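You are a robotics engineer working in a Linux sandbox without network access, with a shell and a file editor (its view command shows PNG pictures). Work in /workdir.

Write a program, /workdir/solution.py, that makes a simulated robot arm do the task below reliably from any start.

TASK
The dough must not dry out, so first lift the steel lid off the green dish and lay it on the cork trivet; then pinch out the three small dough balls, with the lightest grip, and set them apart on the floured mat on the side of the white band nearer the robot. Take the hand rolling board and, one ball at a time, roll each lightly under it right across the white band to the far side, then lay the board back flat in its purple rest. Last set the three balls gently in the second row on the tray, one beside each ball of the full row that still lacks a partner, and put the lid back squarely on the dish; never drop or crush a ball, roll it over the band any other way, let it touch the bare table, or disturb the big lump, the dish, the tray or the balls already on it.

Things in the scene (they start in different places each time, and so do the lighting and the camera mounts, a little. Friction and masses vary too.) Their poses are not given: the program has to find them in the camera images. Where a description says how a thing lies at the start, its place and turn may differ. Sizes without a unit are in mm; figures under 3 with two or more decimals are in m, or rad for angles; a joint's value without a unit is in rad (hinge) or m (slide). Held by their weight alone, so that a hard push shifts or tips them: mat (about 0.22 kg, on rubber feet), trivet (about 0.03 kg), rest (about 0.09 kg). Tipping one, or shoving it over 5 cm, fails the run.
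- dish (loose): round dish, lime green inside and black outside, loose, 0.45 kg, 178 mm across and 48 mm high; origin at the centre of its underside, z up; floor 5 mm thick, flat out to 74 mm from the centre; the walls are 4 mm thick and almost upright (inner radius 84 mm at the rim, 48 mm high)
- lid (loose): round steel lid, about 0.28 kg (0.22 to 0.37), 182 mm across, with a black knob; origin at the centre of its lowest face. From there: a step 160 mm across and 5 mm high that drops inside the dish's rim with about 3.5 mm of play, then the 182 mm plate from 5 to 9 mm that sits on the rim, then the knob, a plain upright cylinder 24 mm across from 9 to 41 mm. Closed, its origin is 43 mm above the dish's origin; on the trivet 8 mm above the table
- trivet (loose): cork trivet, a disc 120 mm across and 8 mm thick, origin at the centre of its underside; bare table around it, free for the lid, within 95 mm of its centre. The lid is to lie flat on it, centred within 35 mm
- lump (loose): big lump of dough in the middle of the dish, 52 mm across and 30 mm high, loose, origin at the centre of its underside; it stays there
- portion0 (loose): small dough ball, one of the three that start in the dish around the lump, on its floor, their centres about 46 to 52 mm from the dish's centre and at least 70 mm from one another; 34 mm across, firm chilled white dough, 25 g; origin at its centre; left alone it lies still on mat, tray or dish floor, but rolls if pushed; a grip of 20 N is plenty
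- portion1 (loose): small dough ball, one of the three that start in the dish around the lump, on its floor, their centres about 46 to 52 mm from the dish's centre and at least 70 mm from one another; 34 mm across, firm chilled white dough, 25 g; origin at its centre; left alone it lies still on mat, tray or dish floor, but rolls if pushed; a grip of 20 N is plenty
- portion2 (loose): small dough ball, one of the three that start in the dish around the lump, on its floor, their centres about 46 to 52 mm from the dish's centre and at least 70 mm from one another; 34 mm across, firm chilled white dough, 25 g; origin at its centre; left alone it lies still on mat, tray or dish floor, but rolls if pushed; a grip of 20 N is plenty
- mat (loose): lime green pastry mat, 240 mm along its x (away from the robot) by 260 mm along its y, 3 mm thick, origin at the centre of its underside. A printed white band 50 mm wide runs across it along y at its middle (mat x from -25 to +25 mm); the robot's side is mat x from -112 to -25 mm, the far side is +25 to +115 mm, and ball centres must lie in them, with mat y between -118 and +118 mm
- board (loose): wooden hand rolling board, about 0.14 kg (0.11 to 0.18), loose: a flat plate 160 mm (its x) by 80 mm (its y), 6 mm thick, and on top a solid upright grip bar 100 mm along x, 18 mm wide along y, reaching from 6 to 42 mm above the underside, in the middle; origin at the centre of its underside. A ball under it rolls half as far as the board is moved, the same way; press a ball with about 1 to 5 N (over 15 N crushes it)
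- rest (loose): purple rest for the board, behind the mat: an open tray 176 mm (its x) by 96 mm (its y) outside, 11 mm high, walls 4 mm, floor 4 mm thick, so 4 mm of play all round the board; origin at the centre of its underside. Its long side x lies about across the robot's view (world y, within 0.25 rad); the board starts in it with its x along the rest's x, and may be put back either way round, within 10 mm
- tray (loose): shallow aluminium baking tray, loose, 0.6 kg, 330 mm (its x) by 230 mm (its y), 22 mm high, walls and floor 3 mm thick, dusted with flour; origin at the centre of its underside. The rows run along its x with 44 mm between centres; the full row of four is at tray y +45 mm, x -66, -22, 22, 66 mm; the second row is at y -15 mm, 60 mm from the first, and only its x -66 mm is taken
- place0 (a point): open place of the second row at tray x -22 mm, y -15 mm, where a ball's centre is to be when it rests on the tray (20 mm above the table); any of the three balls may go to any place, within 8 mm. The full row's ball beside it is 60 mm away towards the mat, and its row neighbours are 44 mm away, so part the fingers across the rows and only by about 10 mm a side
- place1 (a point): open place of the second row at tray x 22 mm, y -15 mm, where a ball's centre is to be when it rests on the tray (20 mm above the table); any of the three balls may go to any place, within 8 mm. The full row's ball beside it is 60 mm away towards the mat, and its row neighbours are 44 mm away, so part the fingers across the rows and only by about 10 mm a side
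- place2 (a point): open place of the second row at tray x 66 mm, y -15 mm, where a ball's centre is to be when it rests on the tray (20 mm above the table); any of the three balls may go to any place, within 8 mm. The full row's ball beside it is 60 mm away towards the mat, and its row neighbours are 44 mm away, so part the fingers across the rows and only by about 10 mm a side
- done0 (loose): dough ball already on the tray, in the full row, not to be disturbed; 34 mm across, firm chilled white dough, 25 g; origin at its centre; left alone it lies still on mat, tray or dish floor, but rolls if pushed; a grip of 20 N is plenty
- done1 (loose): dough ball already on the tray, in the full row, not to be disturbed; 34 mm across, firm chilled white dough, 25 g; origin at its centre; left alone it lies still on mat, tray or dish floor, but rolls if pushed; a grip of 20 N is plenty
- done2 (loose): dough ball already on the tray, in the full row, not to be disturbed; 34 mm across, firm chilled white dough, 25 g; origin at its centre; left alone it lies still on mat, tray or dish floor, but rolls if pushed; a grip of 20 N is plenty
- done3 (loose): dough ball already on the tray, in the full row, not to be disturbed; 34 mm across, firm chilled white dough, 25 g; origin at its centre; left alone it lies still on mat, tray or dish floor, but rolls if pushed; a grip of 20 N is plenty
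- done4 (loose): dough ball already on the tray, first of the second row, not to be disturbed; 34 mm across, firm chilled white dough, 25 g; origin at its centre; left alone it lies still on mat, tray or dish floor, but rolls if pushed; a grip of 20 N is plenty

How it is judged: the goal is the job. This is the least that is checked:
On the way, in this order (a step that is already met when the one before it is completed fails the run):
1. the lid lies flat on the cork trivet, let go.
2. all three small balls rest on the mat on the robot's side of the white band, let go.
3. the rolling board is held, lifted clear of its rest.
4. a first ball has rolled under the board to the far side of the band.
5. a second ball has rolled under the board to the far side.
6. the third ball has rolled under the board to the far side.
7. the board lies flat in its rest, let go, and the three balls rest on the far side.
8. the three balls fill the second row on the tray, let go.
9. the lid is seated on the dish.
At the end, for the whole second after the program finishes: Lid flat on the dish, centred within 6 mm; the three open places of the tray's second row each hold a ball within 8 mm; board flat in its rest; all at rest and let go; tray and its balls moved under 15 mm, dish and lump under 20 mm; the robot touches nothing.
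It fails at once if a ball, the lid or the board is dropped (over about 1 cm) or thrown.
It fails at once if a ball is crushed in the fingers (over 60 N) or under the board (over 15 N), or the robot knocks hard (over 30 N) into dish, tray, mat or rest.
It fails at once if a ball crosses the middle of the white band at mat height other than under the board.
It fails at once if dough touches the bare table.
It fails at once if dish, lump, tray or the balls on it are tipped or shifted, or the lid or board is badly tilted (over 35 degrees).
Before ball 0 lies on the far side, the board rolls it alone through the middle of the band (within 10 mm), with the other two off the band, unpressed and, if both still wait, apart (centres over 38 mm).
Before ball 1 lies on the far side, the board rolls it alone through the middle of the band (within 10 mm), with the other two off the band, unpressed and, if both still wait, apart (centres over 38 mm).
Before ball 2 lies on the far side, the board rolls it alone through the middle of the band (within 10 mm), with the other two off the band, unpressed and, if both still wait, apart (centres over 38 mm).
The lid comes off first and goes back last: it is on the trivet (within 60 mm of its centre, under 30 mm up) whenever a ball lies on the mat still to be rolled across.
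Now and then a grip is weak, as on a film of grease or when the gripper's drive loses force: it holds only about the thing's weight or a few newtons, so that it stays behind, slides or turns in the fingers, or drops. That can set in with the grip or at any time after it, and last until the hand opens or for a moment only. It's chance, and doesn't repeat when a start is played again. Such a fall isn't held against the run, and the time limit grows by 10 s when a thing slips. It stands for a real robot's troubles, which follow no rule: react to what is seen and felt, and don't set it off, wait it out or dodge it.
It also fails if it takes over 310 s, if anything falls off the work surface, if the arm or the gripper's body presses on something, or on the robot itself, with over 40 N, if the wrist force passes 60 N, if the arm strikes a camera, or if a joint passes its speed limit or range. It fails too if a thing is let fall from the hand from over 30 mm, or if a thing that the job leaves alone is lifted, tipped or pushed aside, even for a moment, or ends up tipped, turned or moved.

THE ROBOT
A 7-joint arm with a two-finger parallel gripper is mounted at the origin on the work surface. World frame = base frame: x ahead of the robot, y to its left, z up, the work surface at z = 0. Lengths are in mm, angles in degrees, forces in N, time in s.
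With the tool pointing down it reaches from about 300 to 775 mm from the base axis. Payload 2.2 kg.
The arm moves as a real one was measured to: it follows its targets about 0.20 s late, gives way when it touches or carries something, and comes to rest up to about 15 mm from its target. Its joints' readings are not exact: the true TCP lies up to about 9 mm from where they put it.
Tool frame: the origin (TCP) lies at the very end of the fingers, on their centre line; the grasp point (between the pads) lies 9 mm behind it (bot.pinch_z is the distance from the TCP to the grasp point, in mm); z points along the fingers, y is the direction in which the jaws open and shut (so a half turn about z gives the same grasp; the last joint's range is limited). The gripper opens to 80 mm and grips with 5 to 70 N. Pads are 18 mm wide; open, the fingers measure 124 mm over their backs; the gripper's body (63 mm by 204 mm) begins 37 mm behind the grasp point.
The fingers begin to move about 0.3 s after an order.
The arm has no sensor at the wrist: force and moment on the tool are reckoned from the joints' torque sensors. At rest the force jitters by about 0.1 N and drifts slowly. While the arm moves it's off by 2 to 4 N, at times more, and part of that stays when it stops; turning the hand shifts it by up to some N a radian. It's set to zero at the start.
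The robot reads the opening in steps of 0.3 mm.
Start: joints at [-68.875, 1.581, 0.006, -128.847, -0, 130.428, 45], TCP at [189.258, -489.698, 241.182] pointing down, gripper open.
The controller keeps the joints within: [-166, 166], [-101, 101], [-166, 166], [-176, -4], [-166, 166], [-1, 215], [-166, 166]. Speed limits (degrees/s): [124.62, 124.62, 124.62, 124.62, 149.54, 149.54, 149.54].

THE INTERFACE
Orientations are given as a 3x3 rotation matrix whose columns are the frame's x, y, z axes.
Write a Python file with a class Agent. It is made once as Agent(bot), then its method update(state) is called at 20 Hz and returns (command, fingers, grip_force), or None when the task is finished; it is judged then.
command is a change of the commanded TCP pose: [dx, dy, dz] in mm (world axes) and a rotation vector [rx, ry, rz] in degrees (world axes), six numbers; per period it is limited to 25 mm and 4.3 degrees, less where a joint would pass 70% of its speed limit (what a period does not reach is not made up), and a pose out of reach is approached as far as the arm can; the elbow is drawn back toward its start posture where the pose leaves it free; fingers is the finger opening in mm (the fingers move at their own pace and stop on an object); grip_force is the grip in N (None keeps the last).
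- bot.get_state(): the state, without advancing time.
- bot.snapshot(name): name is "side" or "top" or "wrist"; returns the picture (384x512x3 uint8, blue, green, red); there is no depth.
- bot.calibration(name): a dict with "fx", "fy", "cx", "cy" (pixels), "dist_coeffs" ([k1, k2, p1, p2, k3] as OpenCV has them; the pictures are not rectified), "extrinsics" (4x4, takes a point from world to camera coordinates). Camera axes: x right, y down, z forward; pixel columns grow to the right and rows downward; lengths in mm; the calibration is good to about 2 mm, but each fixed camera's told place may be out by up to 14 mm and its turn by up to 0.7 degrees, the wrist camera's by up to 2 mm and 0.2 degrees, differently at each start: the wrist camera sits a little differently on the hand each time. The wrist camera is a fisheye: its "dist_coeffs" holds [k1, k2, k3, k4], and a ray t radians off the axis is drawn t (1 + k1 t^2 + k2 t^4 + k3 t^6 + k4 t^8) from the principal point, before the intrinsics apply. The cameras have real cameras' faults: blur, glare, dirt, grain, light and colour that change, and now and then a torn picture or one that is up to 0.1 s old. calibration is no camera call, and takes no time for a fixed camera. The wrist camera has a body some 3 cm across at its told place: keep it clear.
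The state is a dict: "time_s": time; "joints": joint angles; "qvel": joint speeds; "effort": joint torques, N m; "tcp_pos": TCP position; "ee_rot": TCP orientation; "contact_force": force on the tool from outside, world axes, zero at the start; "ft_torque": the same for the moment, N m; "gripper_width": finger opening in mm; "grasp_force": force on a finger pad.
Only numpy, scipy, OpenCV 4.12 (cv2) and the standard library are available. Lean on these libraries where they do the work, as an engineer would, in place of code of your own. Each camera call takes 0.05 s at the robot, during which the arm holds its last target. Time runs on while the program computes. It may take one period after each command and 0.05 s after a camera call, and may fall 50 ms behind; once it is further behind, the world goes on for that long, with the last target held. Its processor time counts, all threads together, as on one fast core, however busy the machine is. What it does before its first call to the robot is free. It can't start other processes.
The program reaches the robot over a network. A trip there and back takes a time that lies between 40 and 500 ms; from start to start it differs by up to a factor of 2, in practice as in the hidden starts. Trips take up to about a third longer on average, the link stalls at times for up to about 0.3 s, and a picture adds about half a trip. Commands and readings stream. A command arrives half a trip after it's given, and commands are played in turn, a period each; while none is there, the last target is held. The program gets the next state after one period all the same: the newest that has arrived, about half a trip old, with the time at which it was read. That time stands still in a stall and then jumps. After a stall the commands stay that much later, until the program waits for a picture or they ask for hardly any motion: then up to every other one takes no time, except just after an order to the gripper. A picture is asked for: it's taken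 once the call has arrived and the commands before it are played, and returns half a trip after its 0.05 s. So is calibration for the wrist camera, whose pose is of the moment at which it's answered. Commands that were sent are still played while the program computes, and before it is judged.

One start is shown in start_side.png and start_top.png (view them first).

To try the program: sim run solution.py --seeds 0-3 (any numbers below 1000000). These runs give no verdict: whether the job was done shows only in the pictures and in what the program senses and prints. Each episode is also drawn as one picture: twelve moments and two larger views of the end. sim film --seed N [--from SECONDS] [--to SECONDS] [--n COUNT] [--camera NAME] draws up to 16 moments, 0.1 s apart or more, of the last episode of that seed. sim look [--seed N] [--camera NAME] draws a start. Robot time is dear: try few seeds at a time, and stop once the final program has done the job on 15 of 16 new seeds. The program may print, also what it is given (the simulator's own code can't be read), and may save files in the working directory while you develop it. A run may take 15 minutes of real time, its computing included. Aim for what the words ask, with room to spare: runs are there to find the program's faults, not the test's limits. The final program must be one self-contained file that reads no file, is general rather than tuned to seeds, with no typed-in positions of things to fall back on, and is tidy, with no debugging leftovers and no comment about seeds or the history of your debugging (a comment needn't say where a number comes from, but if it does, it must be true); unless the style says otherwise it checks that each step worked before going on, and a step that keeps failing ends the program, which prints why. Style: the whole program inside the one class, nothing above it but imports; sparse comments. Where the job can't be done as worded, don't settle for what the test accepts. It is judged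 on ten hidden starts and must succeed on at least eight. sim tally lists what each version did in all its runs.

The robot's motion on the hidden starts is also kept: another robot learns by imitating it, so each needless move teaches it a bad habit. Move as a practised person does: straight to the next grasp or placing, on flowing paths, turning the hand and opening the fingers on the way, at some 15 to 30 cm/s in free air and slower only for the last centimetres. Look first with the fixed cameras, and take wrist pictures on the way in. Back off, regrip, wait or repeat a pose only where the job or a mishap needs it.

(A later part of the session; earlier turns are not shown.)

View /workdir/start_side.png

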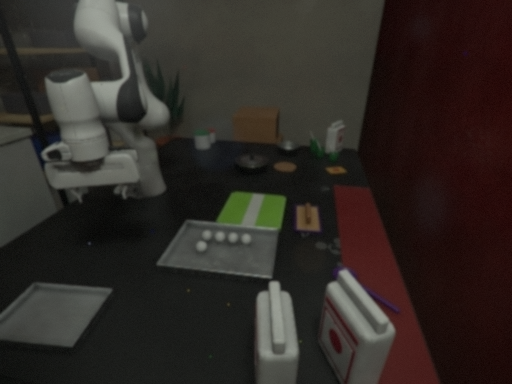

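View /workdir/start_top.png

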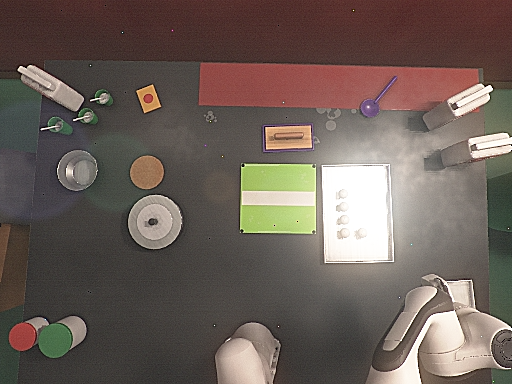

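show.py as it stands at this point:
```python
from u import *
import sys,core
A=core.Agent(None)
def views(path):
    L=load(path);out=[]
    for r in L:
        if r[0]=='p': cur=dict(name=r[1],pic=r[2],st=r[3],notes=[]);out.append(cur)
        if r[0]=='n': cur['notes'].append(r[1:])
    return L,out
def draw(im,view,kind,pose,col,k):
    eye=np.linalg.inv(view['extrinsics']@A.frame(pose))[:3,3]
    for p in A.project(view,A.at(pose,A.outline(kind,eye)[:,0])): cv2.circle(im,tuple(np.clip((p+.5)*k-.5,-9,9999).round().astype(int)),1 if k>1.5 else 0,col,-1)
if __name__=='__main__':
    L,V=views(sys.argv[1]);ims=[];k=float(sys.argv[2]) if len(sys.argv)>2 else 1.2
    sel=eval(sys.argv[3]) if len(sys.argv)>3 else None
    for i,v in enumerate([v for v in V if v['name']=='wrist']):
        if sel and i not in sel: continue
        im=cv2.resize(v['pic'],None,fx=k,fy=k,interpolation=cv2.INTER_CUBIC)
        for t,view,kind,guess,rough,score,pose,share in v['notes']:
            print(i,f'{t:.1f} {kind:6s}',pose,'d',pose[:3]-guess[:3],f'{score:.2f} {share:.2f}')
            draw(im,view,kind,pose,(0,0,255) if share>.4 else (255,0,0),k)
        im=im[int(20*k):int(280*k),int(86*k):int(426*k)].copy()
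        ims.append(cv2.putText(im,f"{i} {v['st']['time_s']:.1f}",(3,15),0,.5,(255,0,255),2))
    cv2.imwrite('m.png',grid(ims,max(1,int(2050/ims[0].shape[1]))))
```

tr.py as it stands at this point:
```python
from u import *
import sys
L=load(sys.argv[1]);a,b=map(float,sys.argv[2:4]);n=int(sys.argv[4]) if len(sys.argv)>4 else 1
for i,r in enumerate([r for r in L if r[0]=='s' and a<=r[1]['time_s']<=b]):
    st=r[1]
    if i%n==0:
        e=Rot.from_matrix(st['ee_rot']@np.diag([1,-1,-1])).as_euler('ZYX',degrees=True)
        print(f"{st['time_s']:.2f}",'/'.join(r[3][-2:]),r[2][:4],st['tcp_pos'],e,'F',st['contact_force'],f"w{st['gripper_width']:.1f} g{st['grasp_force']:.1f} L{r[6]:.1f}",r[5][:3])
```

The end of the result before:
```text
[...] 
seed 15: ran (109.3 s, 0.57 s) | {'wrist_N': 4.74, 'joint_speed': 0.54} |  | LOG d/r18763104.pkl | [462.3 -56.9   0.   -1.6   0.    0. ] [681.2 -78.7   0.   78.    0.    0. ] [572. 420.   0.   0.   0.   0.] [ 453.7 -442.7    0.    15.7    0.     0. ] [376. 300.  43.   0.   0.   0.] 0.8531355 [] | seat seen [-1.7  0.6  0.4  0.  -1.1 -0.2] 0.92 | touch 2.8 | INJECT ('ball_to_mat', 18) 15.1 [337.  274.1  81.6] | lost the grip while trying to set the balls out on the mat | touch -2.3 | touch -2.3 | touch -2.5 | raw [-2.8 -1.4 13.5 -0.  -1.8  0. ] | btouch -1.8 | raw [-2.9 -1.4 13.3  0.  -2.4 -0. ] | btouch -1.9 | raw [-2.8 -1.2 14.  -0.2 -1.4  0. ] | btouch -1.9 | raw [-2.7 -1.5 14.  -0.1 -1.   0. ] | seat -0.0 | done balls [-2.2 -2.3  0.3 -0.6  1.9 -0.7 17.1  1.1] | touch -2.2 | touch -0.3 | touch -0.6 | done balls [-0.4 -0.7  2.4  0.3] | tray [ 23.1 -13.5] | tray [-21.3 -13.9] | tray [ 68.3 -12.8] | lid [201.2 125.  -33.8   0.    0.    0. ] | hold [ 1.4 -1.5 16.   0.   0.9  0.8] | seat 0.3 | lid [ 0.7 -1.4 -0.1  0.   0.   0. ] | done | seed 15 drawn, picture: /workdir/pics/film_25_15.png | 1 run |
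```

```bash
cd /workdir && python3 show.py d/r18762939.pkl 1.5 "list(range(9,25))"; python3 tr.py d/r18762939.pkl 47.5 62 4
```

View /workdir/m.png

```text
9 42.6 board  [718.6 -16.6  10.3 104.4   0.    0. ] d [-8.2 -8.4  4.1] 0.92 0.83
9 42.6 rest   [719.6 -16.7   6.4 104.    0.    0. ] d [ 1.  -0.   0.1] 0.59 0.98
10 47.0 board  [ 385.6 -125.8   60.6   -0.7    1.1    0.1] d [ 3.  -0.8 -2.2] 0.00 1.00
10 47.0 ball   [436.8  16.   23.8   0.    0.    0. ] d [-1.2  0.1  0. ] 0.97 0.86
10 47.0 ball   [434.3 -57.7  23.8   0.    0.    0. ] d [-1.9 -1.5  0. ] 0.98 1.00
11 52.9 board  [719.1 -11.7  48.3  98.7  -9.8  -0.1] d [ 1.   6.3 -0.4] 0.00 0.36
11 52.9 board  [717.8 -14.4  44.4 103.8  10.8  -0.1] d [-0.3  3.6  5.7] 0.00 0.18
11 52.9 board  [719.  -20.1  46.1 103.5  11.5  -0.1] d [-0.5  3.5  0.8] 0.00 0.16
11 52.9 board  [716.6  -8.   52.8 104.3 -20.6  -0.1] d [-0.2  4.4  7.4] 0.00 0.52
11 52.9 ball   [ 503.5 -133.2   23.8    0.     0.     0. ] d [-8.9 -3.2  0. ] 0.19 0.52
12 60.8 board  [727.1 -61.2  15.2 103.4   0.    0. ] d [  7.9 -44.6   5. ] 0.58 1.00
13 65.3 board  [ 502.5 -128.4   63.7   -0.1    1.5   -0.4] d [ 1.7 -0.6  0.1] 0.00 1.00
13 65.3 ball   [435.5  12.3  23.8   0.    0.    0. ] d [-2.4 -3.5  0. ] 0.97 0.96
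13 65.3 ball   [432.8 -60.7  23.8   0.    0.    0. ] d [-3.5 -4.5  0. ] 0.58 1.00
14 69.8 board  [718.1 -14.7  50.5 103.7   0.1  -0.2] d [-0.2  2.  -0.6] 0.00 1.00
14 69.8 ball   [ 503.5 -122.8   23.8    0.     0.     0. ] d [-8.9  7.1  0. ] 0.21 0.48
15 76.7 board  [721.7 -24.4  15.8 104.1   0.    0. ] d [ 2.6 -7.8  5.5] 0.70 0.80
15 76.7 rest   [719.4 -18.8   6.4 105.6   0.    0. ] d [ 0.3 -2.2  0.1] 0.55 0.40
16 81.0 board  [ 502.6 -128.4   58.2   -0.6    3.7   -0.3] d [ 2.3 -0.7 -4. ] 0.00 0.98
16 81.0 ball   [435.6  12.3  23.8   0.    0.    0. ] d [-2.4 -3.5  0. ] 0.97 0.93
16 81.0 ball   [433.3 -61.   23.8   0.    0.    0. ] d [-3.  -4.9  0. ] 0.60 1.00
17 85.4 board  [718.1 -12.4  45.4 104.    2.3  -0.4] d [-0.1  2.8 -4.7] 0.00 1.00
17 85.4 ball   [ 502.8 -130.3   23.8    0.     0.     0. ] d [-9.6 -0.3  0. ] 0.18 0.43
18 92.1 board  [714.9 -21.3  10.7 104.    0.    0. ] d [-4.2 -4.6  0.4] 1.03 0.88
18 92.1 rest   [715.4 -20.7   9.1 105.5   0.    0. ] d [0.5 0.5 2.4] 0.68 0.97
19 96.4 board  [ 501.9 -129.5   58.8   -0.6    2.1   -0.5] d [ 2.1 -0.7 -2.4] 0.00 0.98
19 96.4 ball   [435.7  12.1  23.8   0.    0.    0. ] d [-2.2 -3.8  0. ] 0.97 0.93
19 96.4 ball   [433.3 -60.7  23.8   0.    0.    0. ] d [-2.9 -4.6  0. ] 0.63 1.00
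20 100.9 board  [713.8 -19.   46.5 104.4   0.1  -0.2] d [-0.1  2.4 -3.2] 0.00 1.00
20 100.9 ball   [ 509.1 -127.1   23.8    0.     0.     0. ] d [-3.3  2.8  0. ] 0.23 0.48
21 103.9 board  [716.  -20.9  10.2 105.3   0.    0. ] d [ 0.9  0.1 -0.5] 1.05 0.87
21 103.9 rest   [715.4 -20.8   8.9 105.6   0.    0. ] d [-0.7  0.2  2.7] 0.76 0.94
22 108.3 board  [ 502.1 -128.2   60.1   -0.5    1.8   -0.3] d [ 1.6 -0.7 -1.9] 0.00 1.00
22 108.3 ball   [435.3  12.6  23.8   0.    0.    0. ] d [-2.6 -3.3  0. ] 0.97 0.89
22 108.3 ball   [433.1 -60.9  23.8   0.    0.    0. ] d [-3.2 -4.8  0. ] 0.60 1.00
23 112.7 board  [714.6 -19.2  47.1 104.9   0.3  -0.2] d [ 0.   2.  -2.6] 0.00 1.00
23 112.7 ball   [ 504.8 -135.8   23.8    0.     0.     0. ] d [-7.6 -5.8  0. ] 0.23 0.33
47.52 roll/touch_down [ 382.5 -126.1   60.4   -1.7] [ 382.1 -125.3   69.8] [-1.2 -0.1  0. ] F [ 0.8 -0.2 -1.5] w17.6 g59.9 L1.4 [0.4 0.5 2.9]
47.72 roll/touch_down [ 382.5 -126.1   57.3   -1.7] [ 382.3 -126.9   61.8] [-1.2  0.  -0.2] F [ 1.3  0.2 -1.5] w17.6 g59.9 L1.4 [0.4 0.6 2.9]
47.92 roll/touch_down [ 382.5 -126.1   54.5   -1.7] [ 382.3 -127.2   57.6] [-1.2  0.1 -0.2] F [ 1.2 -0.  -0.7] w17.6 g59.9 L1.4 [0.4 0.9 2.9]
48.12 roll_balls/roll [ 382.5 -126.1   55.6   -1.7] [ 383.7 -127.3   56.5] [-1.2 -0.2 -0.2] F [0.8 0.4 0.1] w17.6 g59.9 L-1.9 [0.3 1.  2.9]
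48.32 roll_balls/roll [ 384.3 -126.2   55.6   -1.7] [ 384.1 -127.2   56.7] [-1.4 -0.3 -0.1] F [ 0.6 -0.1 -1.5] w17.6 g59.9 L-2.7 [0.1 1.1 2.9]
48.52 roll_balls/roll [ 394.3 -126.4   55.6   -1.7] [ 383.7 -126.7   56.5] [-1.7 -0.1 -0.1] F [ 0.5 -0.3  0.3] w17.6 g59.9 L-3.6 [0.  1.2 2.9]
48.72 roll_balls/roll [ 412.4 -126.9   55.6   -1.7] [ 391.3 -124.9   56. ] [-1.9 -0.2 -0.1] F [ 0.2 -0.2  3.1] w17.6 g59.9 L-3.6 [0.  1.1 2.9]
48.92 roll_balls/roll [ 432.2 -127.3   55.6   -1.7] [ 407.9 -123.4   55.9] [-2.  -0.3 -0. ] F [-0.6  1.1  3.2] w17.6 g59.9 L-3.0 [-0.   0.8  2.9]
49.12 roll_balls/roll [ 451.9 -127.8   55.6   -1.7] [ 425.8 -123.6   54.8] [-2.1 -0.1  0.2] F [ 0.6  0.8 -0.5] w20.2 g0.1 L-2.7 [-0.   0.6  2.9]
49.32 roll_balls/roll [ 471.7 -128.3   55.6   -1.7] [ 443.9 -123.8   51.4] [-2.2  0.2  0.3] F [-0.4  0.7 -1. ] w18.9 g0.3 L-3.6 [-0.   0.3  2.9]
49.52 roll_balls/roll [ 491.5 -128.7   55.6   -1.7] [ 461.9 -124.9   53.9] [-2.2  0.4  0.4] F [-3.   0.9  4.7] w17.6 g59.8 L-3.1 [-0.   0.1  2.9]
49.72 roll_balls/roll [ 511.2 -129.2   55.6   -1.7] [ 482.7 -126.2   57.6] [-2.1  0.1  0.3] F [-1.8  0.   6.3] w17.6 g59.8 L-1.8 [-0.  -0.   2.9]
49.92 roll_balls/roll [ 531.  -129.7   55.6   -1.7] [ 503.5 -127.1   61.4] [-2.  -0.1  0.2] F [-2.3  0.2  6.4] w17.6 g59.8 L0.0 [-0.  -0.2  2.9]
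50.12 roll_balls/roll [ 540.9 -129.9   55.6   -1.7] [ 524.  -128.1   65.2] [-2.  -0.2  0.2] F [-3.   0.1  7.2] w17.6 g59.8 L2.0 [-0.  -0.2  2.9]
50.32 travel/wait [ 540.9 -129.9   55.8   -1.7] [ 539.1 -128.7   68.1] [-1.9 -0.3  0.1] F [-1.9 -0.2  6.3] w17.6 g59.8 L1.4 [-0.  -0.3  2.5]
50.52 travel/wait [ 541.1 -129.7   71.2   -1.6] [ 542.  -128.9   69.1] [-1.9 -0.5  0. ] F [-2.   0.1  4.1] w17.6 g59.8 L1.4 [-0.2 -0.6 -0.1]
50.72 observe/finish [ 547.3 -125.8   76.8    2.1] [ 541.7 -129.4   70.2] [-1.7 -0.3 -0.1] F [-0.5 -0.5 -3.3] w17.6 g59.8 L1.4 [-0.5 -0.7 -2.2]
50.92 observe/finish [ 564.8 -114.7   76.8   12.5] [ 543.5 -126.1   70.8] [ 0.7  0.1 -0.1] F [-1.4 -0.2 -3.9] w17.6 g59.8 L1.4 [-0.7 -1.2 -1.3]
51.12 observe/finish [588.3 -99.8  76.8  26.5] [ 558.4 -119.6   73.3] [ 9. -0.  0.] F [-0.4  0.3 -1.4] w17.6 g59.8 L1.4 [-0.6 -1.1 -0. ]
51.32 observe/finish [612.1 -84.6  76.8  40.6] [ 580.1 -107.1   77.2] [21.8 -0.   0. ] F [-0.7  0.1  1.7] w17.6 g59.8 L1.4 [-0.6 -0.9 -0.1]
51.52 observe/finish [635.9 -69.5  76.8  54.8] [603.3 -92.8  80.8] [35.7  0.1  0. ] F [-0.9 -0.4  3.1] w17.6 g59.8 L1.4 [-0.7 -0.7 -0.4]
51.72 observe/finish [659.8 -54.4  76.8  68.9] [626.9 -78.6  83.5] [49.8  0.2 -0. ] F [-1.2  0.6  3.9] w17.6 g59.8 L1.4 [-0.7 -0.4 -1.1]
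51.92 observe/finish [683.6 -39.2  76.8  83.1] [650.7 -64.3  85.1] [63.9  0.4 -0. ] F [-1.9 -0.9  4. ] w17.6 g59.8 L1.4 [-0.9 -0.1 -1.9]
52.12 observe/finish [705.3 -25.5  76.6  96. ] [675.3 -48.6  83.3] [77.9  0.  -0. ] F [-0.3  0.4 -0.7] w17.6 g59.8 L1.4 [-1.   0.3 -2.6]
52.32 observe/finish [717.1 -18.   67.6 103. ] [696.4 -31.6  72. ] [91.1 -0.7  0.1] F [-0.   0.6 -1.1] w17.6 g59.8 L1.4 [-1.1  0.3 -2.4]
52.52 observe/finish [719.1 -16.7  64.3 104.2] [711.5 -22.2  64. ] [99.7 -0.9  0.1] F [-0.1 -0.8  1.4] w17.6 g59.8 L1.4 [-0.7  0.6 -1.4]
52.72 seat/touch_down [719.1 -16.7  64.3 104.2] [718.  -18.7  63.7] [102.7  -0.6  -0.2] F [-0.7 -0.1 -1.4] w17.6 g59.8 L1.4 [-0.4  1.1 -1. ]
53.05 seat/touch_down [719.3 -19.6  62.4 103.6] [718.2 -17.1  62.1] [103.9   0.2   0.1] F [-0.1  0.  -0.9] w17.6 g59.8 L1.4 [-0.3  1.1 -0.3]
53.25 seat/touch_down [719.5 -22.5  39.8 103. ] [717.1 -26.9  57.1] [103.2   6.8   0.7] F [ 0.6 -0.2 -0.9] w17.6 g59.8 L1.4 [0.2 3.2 1.7]
53.45 seat/touch_down [719.5 -22.6  29.7 103. ] [715.1 -19.6  42.7] [102.8  17.3   0.7] F [-1.5  0.1 -1.7] w17.6 g59.8 L1.4 [1.6 4.  3.2]
53.65 seat/touch_down [719.5 -22.6  26.3 103. ] [717.7  -9.6  31.8] [103.   19.8  -0.5] F [-0.9  1.9  0.7] w17.6 g59.8 L1.4 [1.8 2.7 2.9]
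53.85 seat/touch_down [719.5 -22.6  23.5 103. ] [720.8 -18.1  31.2] [102.6  20.5  -1. ] F [-0.2  1.7  0. ] w17.6 g59.8 L1.4 [1.5 0.9 2.9]
54.05 seat/touch_down [719.5 -22.6  20.7 103. ] [722.2 -21.   30.8] [102.5  20.7  -1.1] F [-0.7  2.   1.2] w17.6 g59.8 L1.4 [0.6 0.9 2.2]
54.25 return_board/seat [720.3 -22.2  29.6 103. ] [722.2 -21.2  30.5] [103.1  20.7  -0.9] F [-1.   2.5  2.3] w17.6 g59.8 L-1.6 [0.4 0.8 2.2]
54.45 return_board/seat [720.3 -20.6  29.6 103. ] [721.7 -21.5  30.7] [103.3  20.3  -0.6] F [0.8 1.8 2.8] w17.6 g59.8 L-1.6 [0.2 0.6 2.2]
54.65 return_board/seat [718.6 -19.4  29.6 103. ] [721.7 -21.5  30.9] [103.2  20.2  -0.7] F [1.2 1.3 2.1] w17.6 g59.8 L-1.6 [0.1 0.6 2.2]
54.85 return_board/seat [715.8 -20.1  29.6 103. ] [720.7 -21.3  30.6] [103.2  20.5  -0.5] F [1.5 0.4 2.1] w17.6 g59.8 L-1.6 [0.  0.6 2.2]
55.05 return_board/seat [713.9 -23.1  29.6 103. ] [719.4 -21.   30.1] [103.6  20.9  -0.6] F [1.9 1.5 2.1] w17.6 g59.8 L-1.6 [0.  0.7 2.2]
55.25 return_board/seat [714.6 -27.4  29.6 103. ] [717.5 -22.1  29.9] [103.6  21.1  -0.7] F [0.7 2.5 2.2] w17.6 g59.8 L-1.6 [-0.   1.   2.2]
55.45 return_board/seat [718.6 -30.6  29.6 103. ] [716.8 -25.4  30.1] [103.5  21.1  -0.6] F [-0.2  3.   0.7] w17.6 g59.8 L-1.6 [-0.4  1.   2.2]
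55.65 return_board/seat [724.3 -30.2  29.6 103. ] [717.8 -27.7  30.4] [103.4  20.7  -0.5] F [-1.   3.   2.3] w17.6 g59.8 L-1.6 [-0.6  0.8  2.2]
55.85 return_board/seat [728.  -25.5  29.6 103. ] [721.2 -29.3  30.8] [103.1  20.3  -0.3] F [-1.6  1.8  1.6] w17.6 g59.8 L-1.6 [-0.6  0.6  2.2]
56.05 return_board/seat [728.  -19.5  29.6 103. ] [724.8 -29.   30.8] [102.9  20.2  -0.2] F [-1.8  0.3  2.2] w17.6 g59.8 L-1.6 [-0.6  0.5  2.2]
56.25 return_board/seat [724.2 -14.9  29.6 103. ] [726.3 -25.7  30.9] [102.9  20.2  -0.3] F [-1.1 -1.   2.2] w17.6 g59.8 L-1.6 [-0.5  0.5  2.2]
56.45 return_board/seat [718.3 -13.7  29.6 103. ] [725.1 -20.3  30.5] [103.4  20.4  -0.2] F [ 0.9 -1.   3. ] w17.6 g59.8 L-1.6 [-0.2  0.5  2.2]
56.65 return_board/seat [713.  -16.4  29.6 103. ] [721.7 -17.1  30.1] [103.7  20.8  -0.3] F [ 2.1 -0.2  2.2] w17.6 g59.8 L-1.6 [0.  0.8 2.2]
56.85 return_board/seat [710.6 -21.9  29.6 103. ] [717.6 -16.7  30.1] [103.8  20.9  -0.5] F [1.7 1.2 2.5] w17.6 g59.8 L-1.6 [-0.1  1.2  2.2]
57.05 return_board/seat [712.1 -27.7  29.6 103. ] [714.3 -19.2  30.2] [103.7  20.8  -0.6] F [0.9 2.2 2.4] w17.6 g59.8 L-1.6 [-0.3  1.3  2.2]
57.25 return_board/seat [717.  -31.2  29.6 103. ] [713.5 -23.1  30.1] [103.6  20.9  -0.5] F [0.3 3.1 1.9] w17.6 g59.8 L-1.6 [-0.6  1.4  2.2]
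57.45 return_board/seat [723.  -30.9  29.6 103. ] [715.1 -28.3  30.2] [103.4  20.8  -0.5] F [-0.8  2.9  2.3] w17.6 g59.8 L-1.6 [-0.8  1.2  2.2]
57.65 seat/touch_down [724.9 -29.4  29.7 103. ] [719.2 -31.1  30.5] [103.1  20.6  -0.3] F [-1.1  1.8  2.6] w17.6 g59.8 L1.4 [-0.8  1.1  2.1]
57.85 seat/touch_down [718.8 -30.6  28.9 103. ] [722.4 -31.1  30.5] [103.1  20.6  -0.2] F [-1.6  1.2  3.1] w17.6 g59.8 L1.4 [-0.8  1.1  1.9]
58.05 seat/touch_down [718.1 -30.7  25.8 103. ] [721.3 -30.9  31. ] [103.1  20.4  -0.6] F [0.3 0.9 0.9] w17.6 g59.8 L1.4 [-0.7  1.3  1.7]
58.25 seat/touch_down [718.1 -30.7  23.  103. ] [720.9 -30.7  31. ] [103.1  20.4  -0.8] F [-0.2  0.9  2.4] w17.6 g59.8 L1.4 [-0.7  1.4  1.3]
58.45 seat/touch_down [718.1 -30.7  20.2 103. ] [720.8 -30.7  30.8] [103.1  20.3  -0.8] F [0.2 1.3 3.4] w17.6 g59.8 L1.4 [-1.6  1.4  0.4]
58.65 return_board/release [718.1 -30.7  29.6 103. ] [720.8 -30.6  30.5] [103.1  20.3  -0.8] F [-0.1  1.5  5.3] w17.6 g59.8 L0.0 [-2.2  1.4 -0.5]
58.85 return_board/release [718.1 -30.7  29.6 103. ] [720.7 -30.8  30.9] [103.   20.3  -0.8] F [1.2 1.5 3.6] w17.6 g59.8 L0.0 [-2.4  1.4 -0.5]
59.05 return_board/release [718.1 -30.7  29.6 103. ] [719.  -30.9  29.9] [103.   20.2  -0.6] F [0.8 1.  0.6] w21.8 g0.0 L0.0 [-2.6  1.4 -0.5]
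59.25 travel/wait [718.1 -30.7  31.1 103. ] [715.2 -31.6  26.4] [103.   20.   -0.1] F [0.6 0.6 0.9] w39.9 g0.0 L0.0 [-1.8  1.5  0.3]
59.45 travel/wait [718.1 -30.6  56.  103. ] [715.  -31.5  26.3] [103.   20.   -0.1] F [0.7 0.7 0.8] w42.0 g0.0 L0.0 [-0.8  1.7  1.4]
59.65 observe/finish [718.6 -23.7  80.8 103.6] [717.7 -31.4  38.6] [103.   19.9  -0.5] F [ 0.6  0.1 -1.7] w42.0 g0.0 L0.0 [-0.7  1.7  1.2]
59.85 observe/finish [719.1 -16.8  82.3 104.2] [715.5 -20.4  64. ] [103.2  14.4   0.3] F [1.  1.8 0.4] w42.0 g0.0 L0.0 [-0.6  1.3  1.3]
60.05 sight/observe [719.1 -16.7  82.3 104.2] [715.6 -15.8  77.7] [103.7   3.4   0.8] F [-0.3  1.1 -1. ] w43.8 g0.0 L0.0 [0.3 0.4 2.5]
60.25 sight/observe [719.1 -16.7  82.3 104.2] [718.7 -27.   83.5] [103.8   0.5  -0. ] F [ 0.2  0.  -1.4] w44.0 g0.0 L0.0 [0.3 2.7 2. ]
60.45 sight/observe [719.1 -16.7  82.3 104.2] [719.1 -19.6  83.1] [104.2   0.3  -0.2] F [ 0.2 -0.2 -0.7] w44.0 g0.0 L0.0 [0.3 4.4 1.6]
60.65 roll_balls/pick_up [719.1 -16.8  82.3 104.2] [718.7 -12.   82.1] [104.6   0.4  -0.2] F [-0.3  1.  -1.4] w44.0 g0.0 L0.0 [0.3 2.5 1.8]
61.00 roll_balls/pick_up [721.1 -28.   82.3 104. ] [718.7 -15.8  82.1] [104.3   0.4  -0.2] F [-0.6  1.6 -0.8] w44.0 g0.0 L0.0 [0.4 2.2 1.8]
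61.20 roll_balls/pick_up [725.  -49.9  80.9 103.6] [720.3 -21.6  82.4] [104.2   0.4  -0.2] F [ 0.   3.3 -0.1] w44.0 g0.0 L0.0 [0.4 2.3 1.8]
61.40 roll_balls/pick_up [727.  -61.1  60.7 103.4] [724.  -40.4  81.2] [103.8   0.3  -0.1] F [-0.2  1.9 -0.1] w44.0 g0.0 L0.0 [0.3 2.2 1.9]
61.60 roll_balls/pick_up [727.1 -61.2  36.4 103.4] [726.1 -57.7  68.6] [103.5   0.   -0. ] F [ 0.4 -0.   1. ] w44.0 g0.0 L0.0 [0.3 2.  2.1]
61.80 roll_balls/pick_up [727.1 -61.2  29.7 103.4] [726.8 -61.2  44.4] [103.4   0.   -0.1] F [-0.6  1.6  0.9] w44.0 g0.0 L0.0 [0.3 1.9 2.1]
62.00 pick_up/close [727.1 -61.2  29.2 103.4] [726.7 -61.1  30.3] [103.4  -0.   -0.1] F [-0.6  1.2  0.9] w44.0 g0.0 L0.0 [0.3 1.9 2.1]
```

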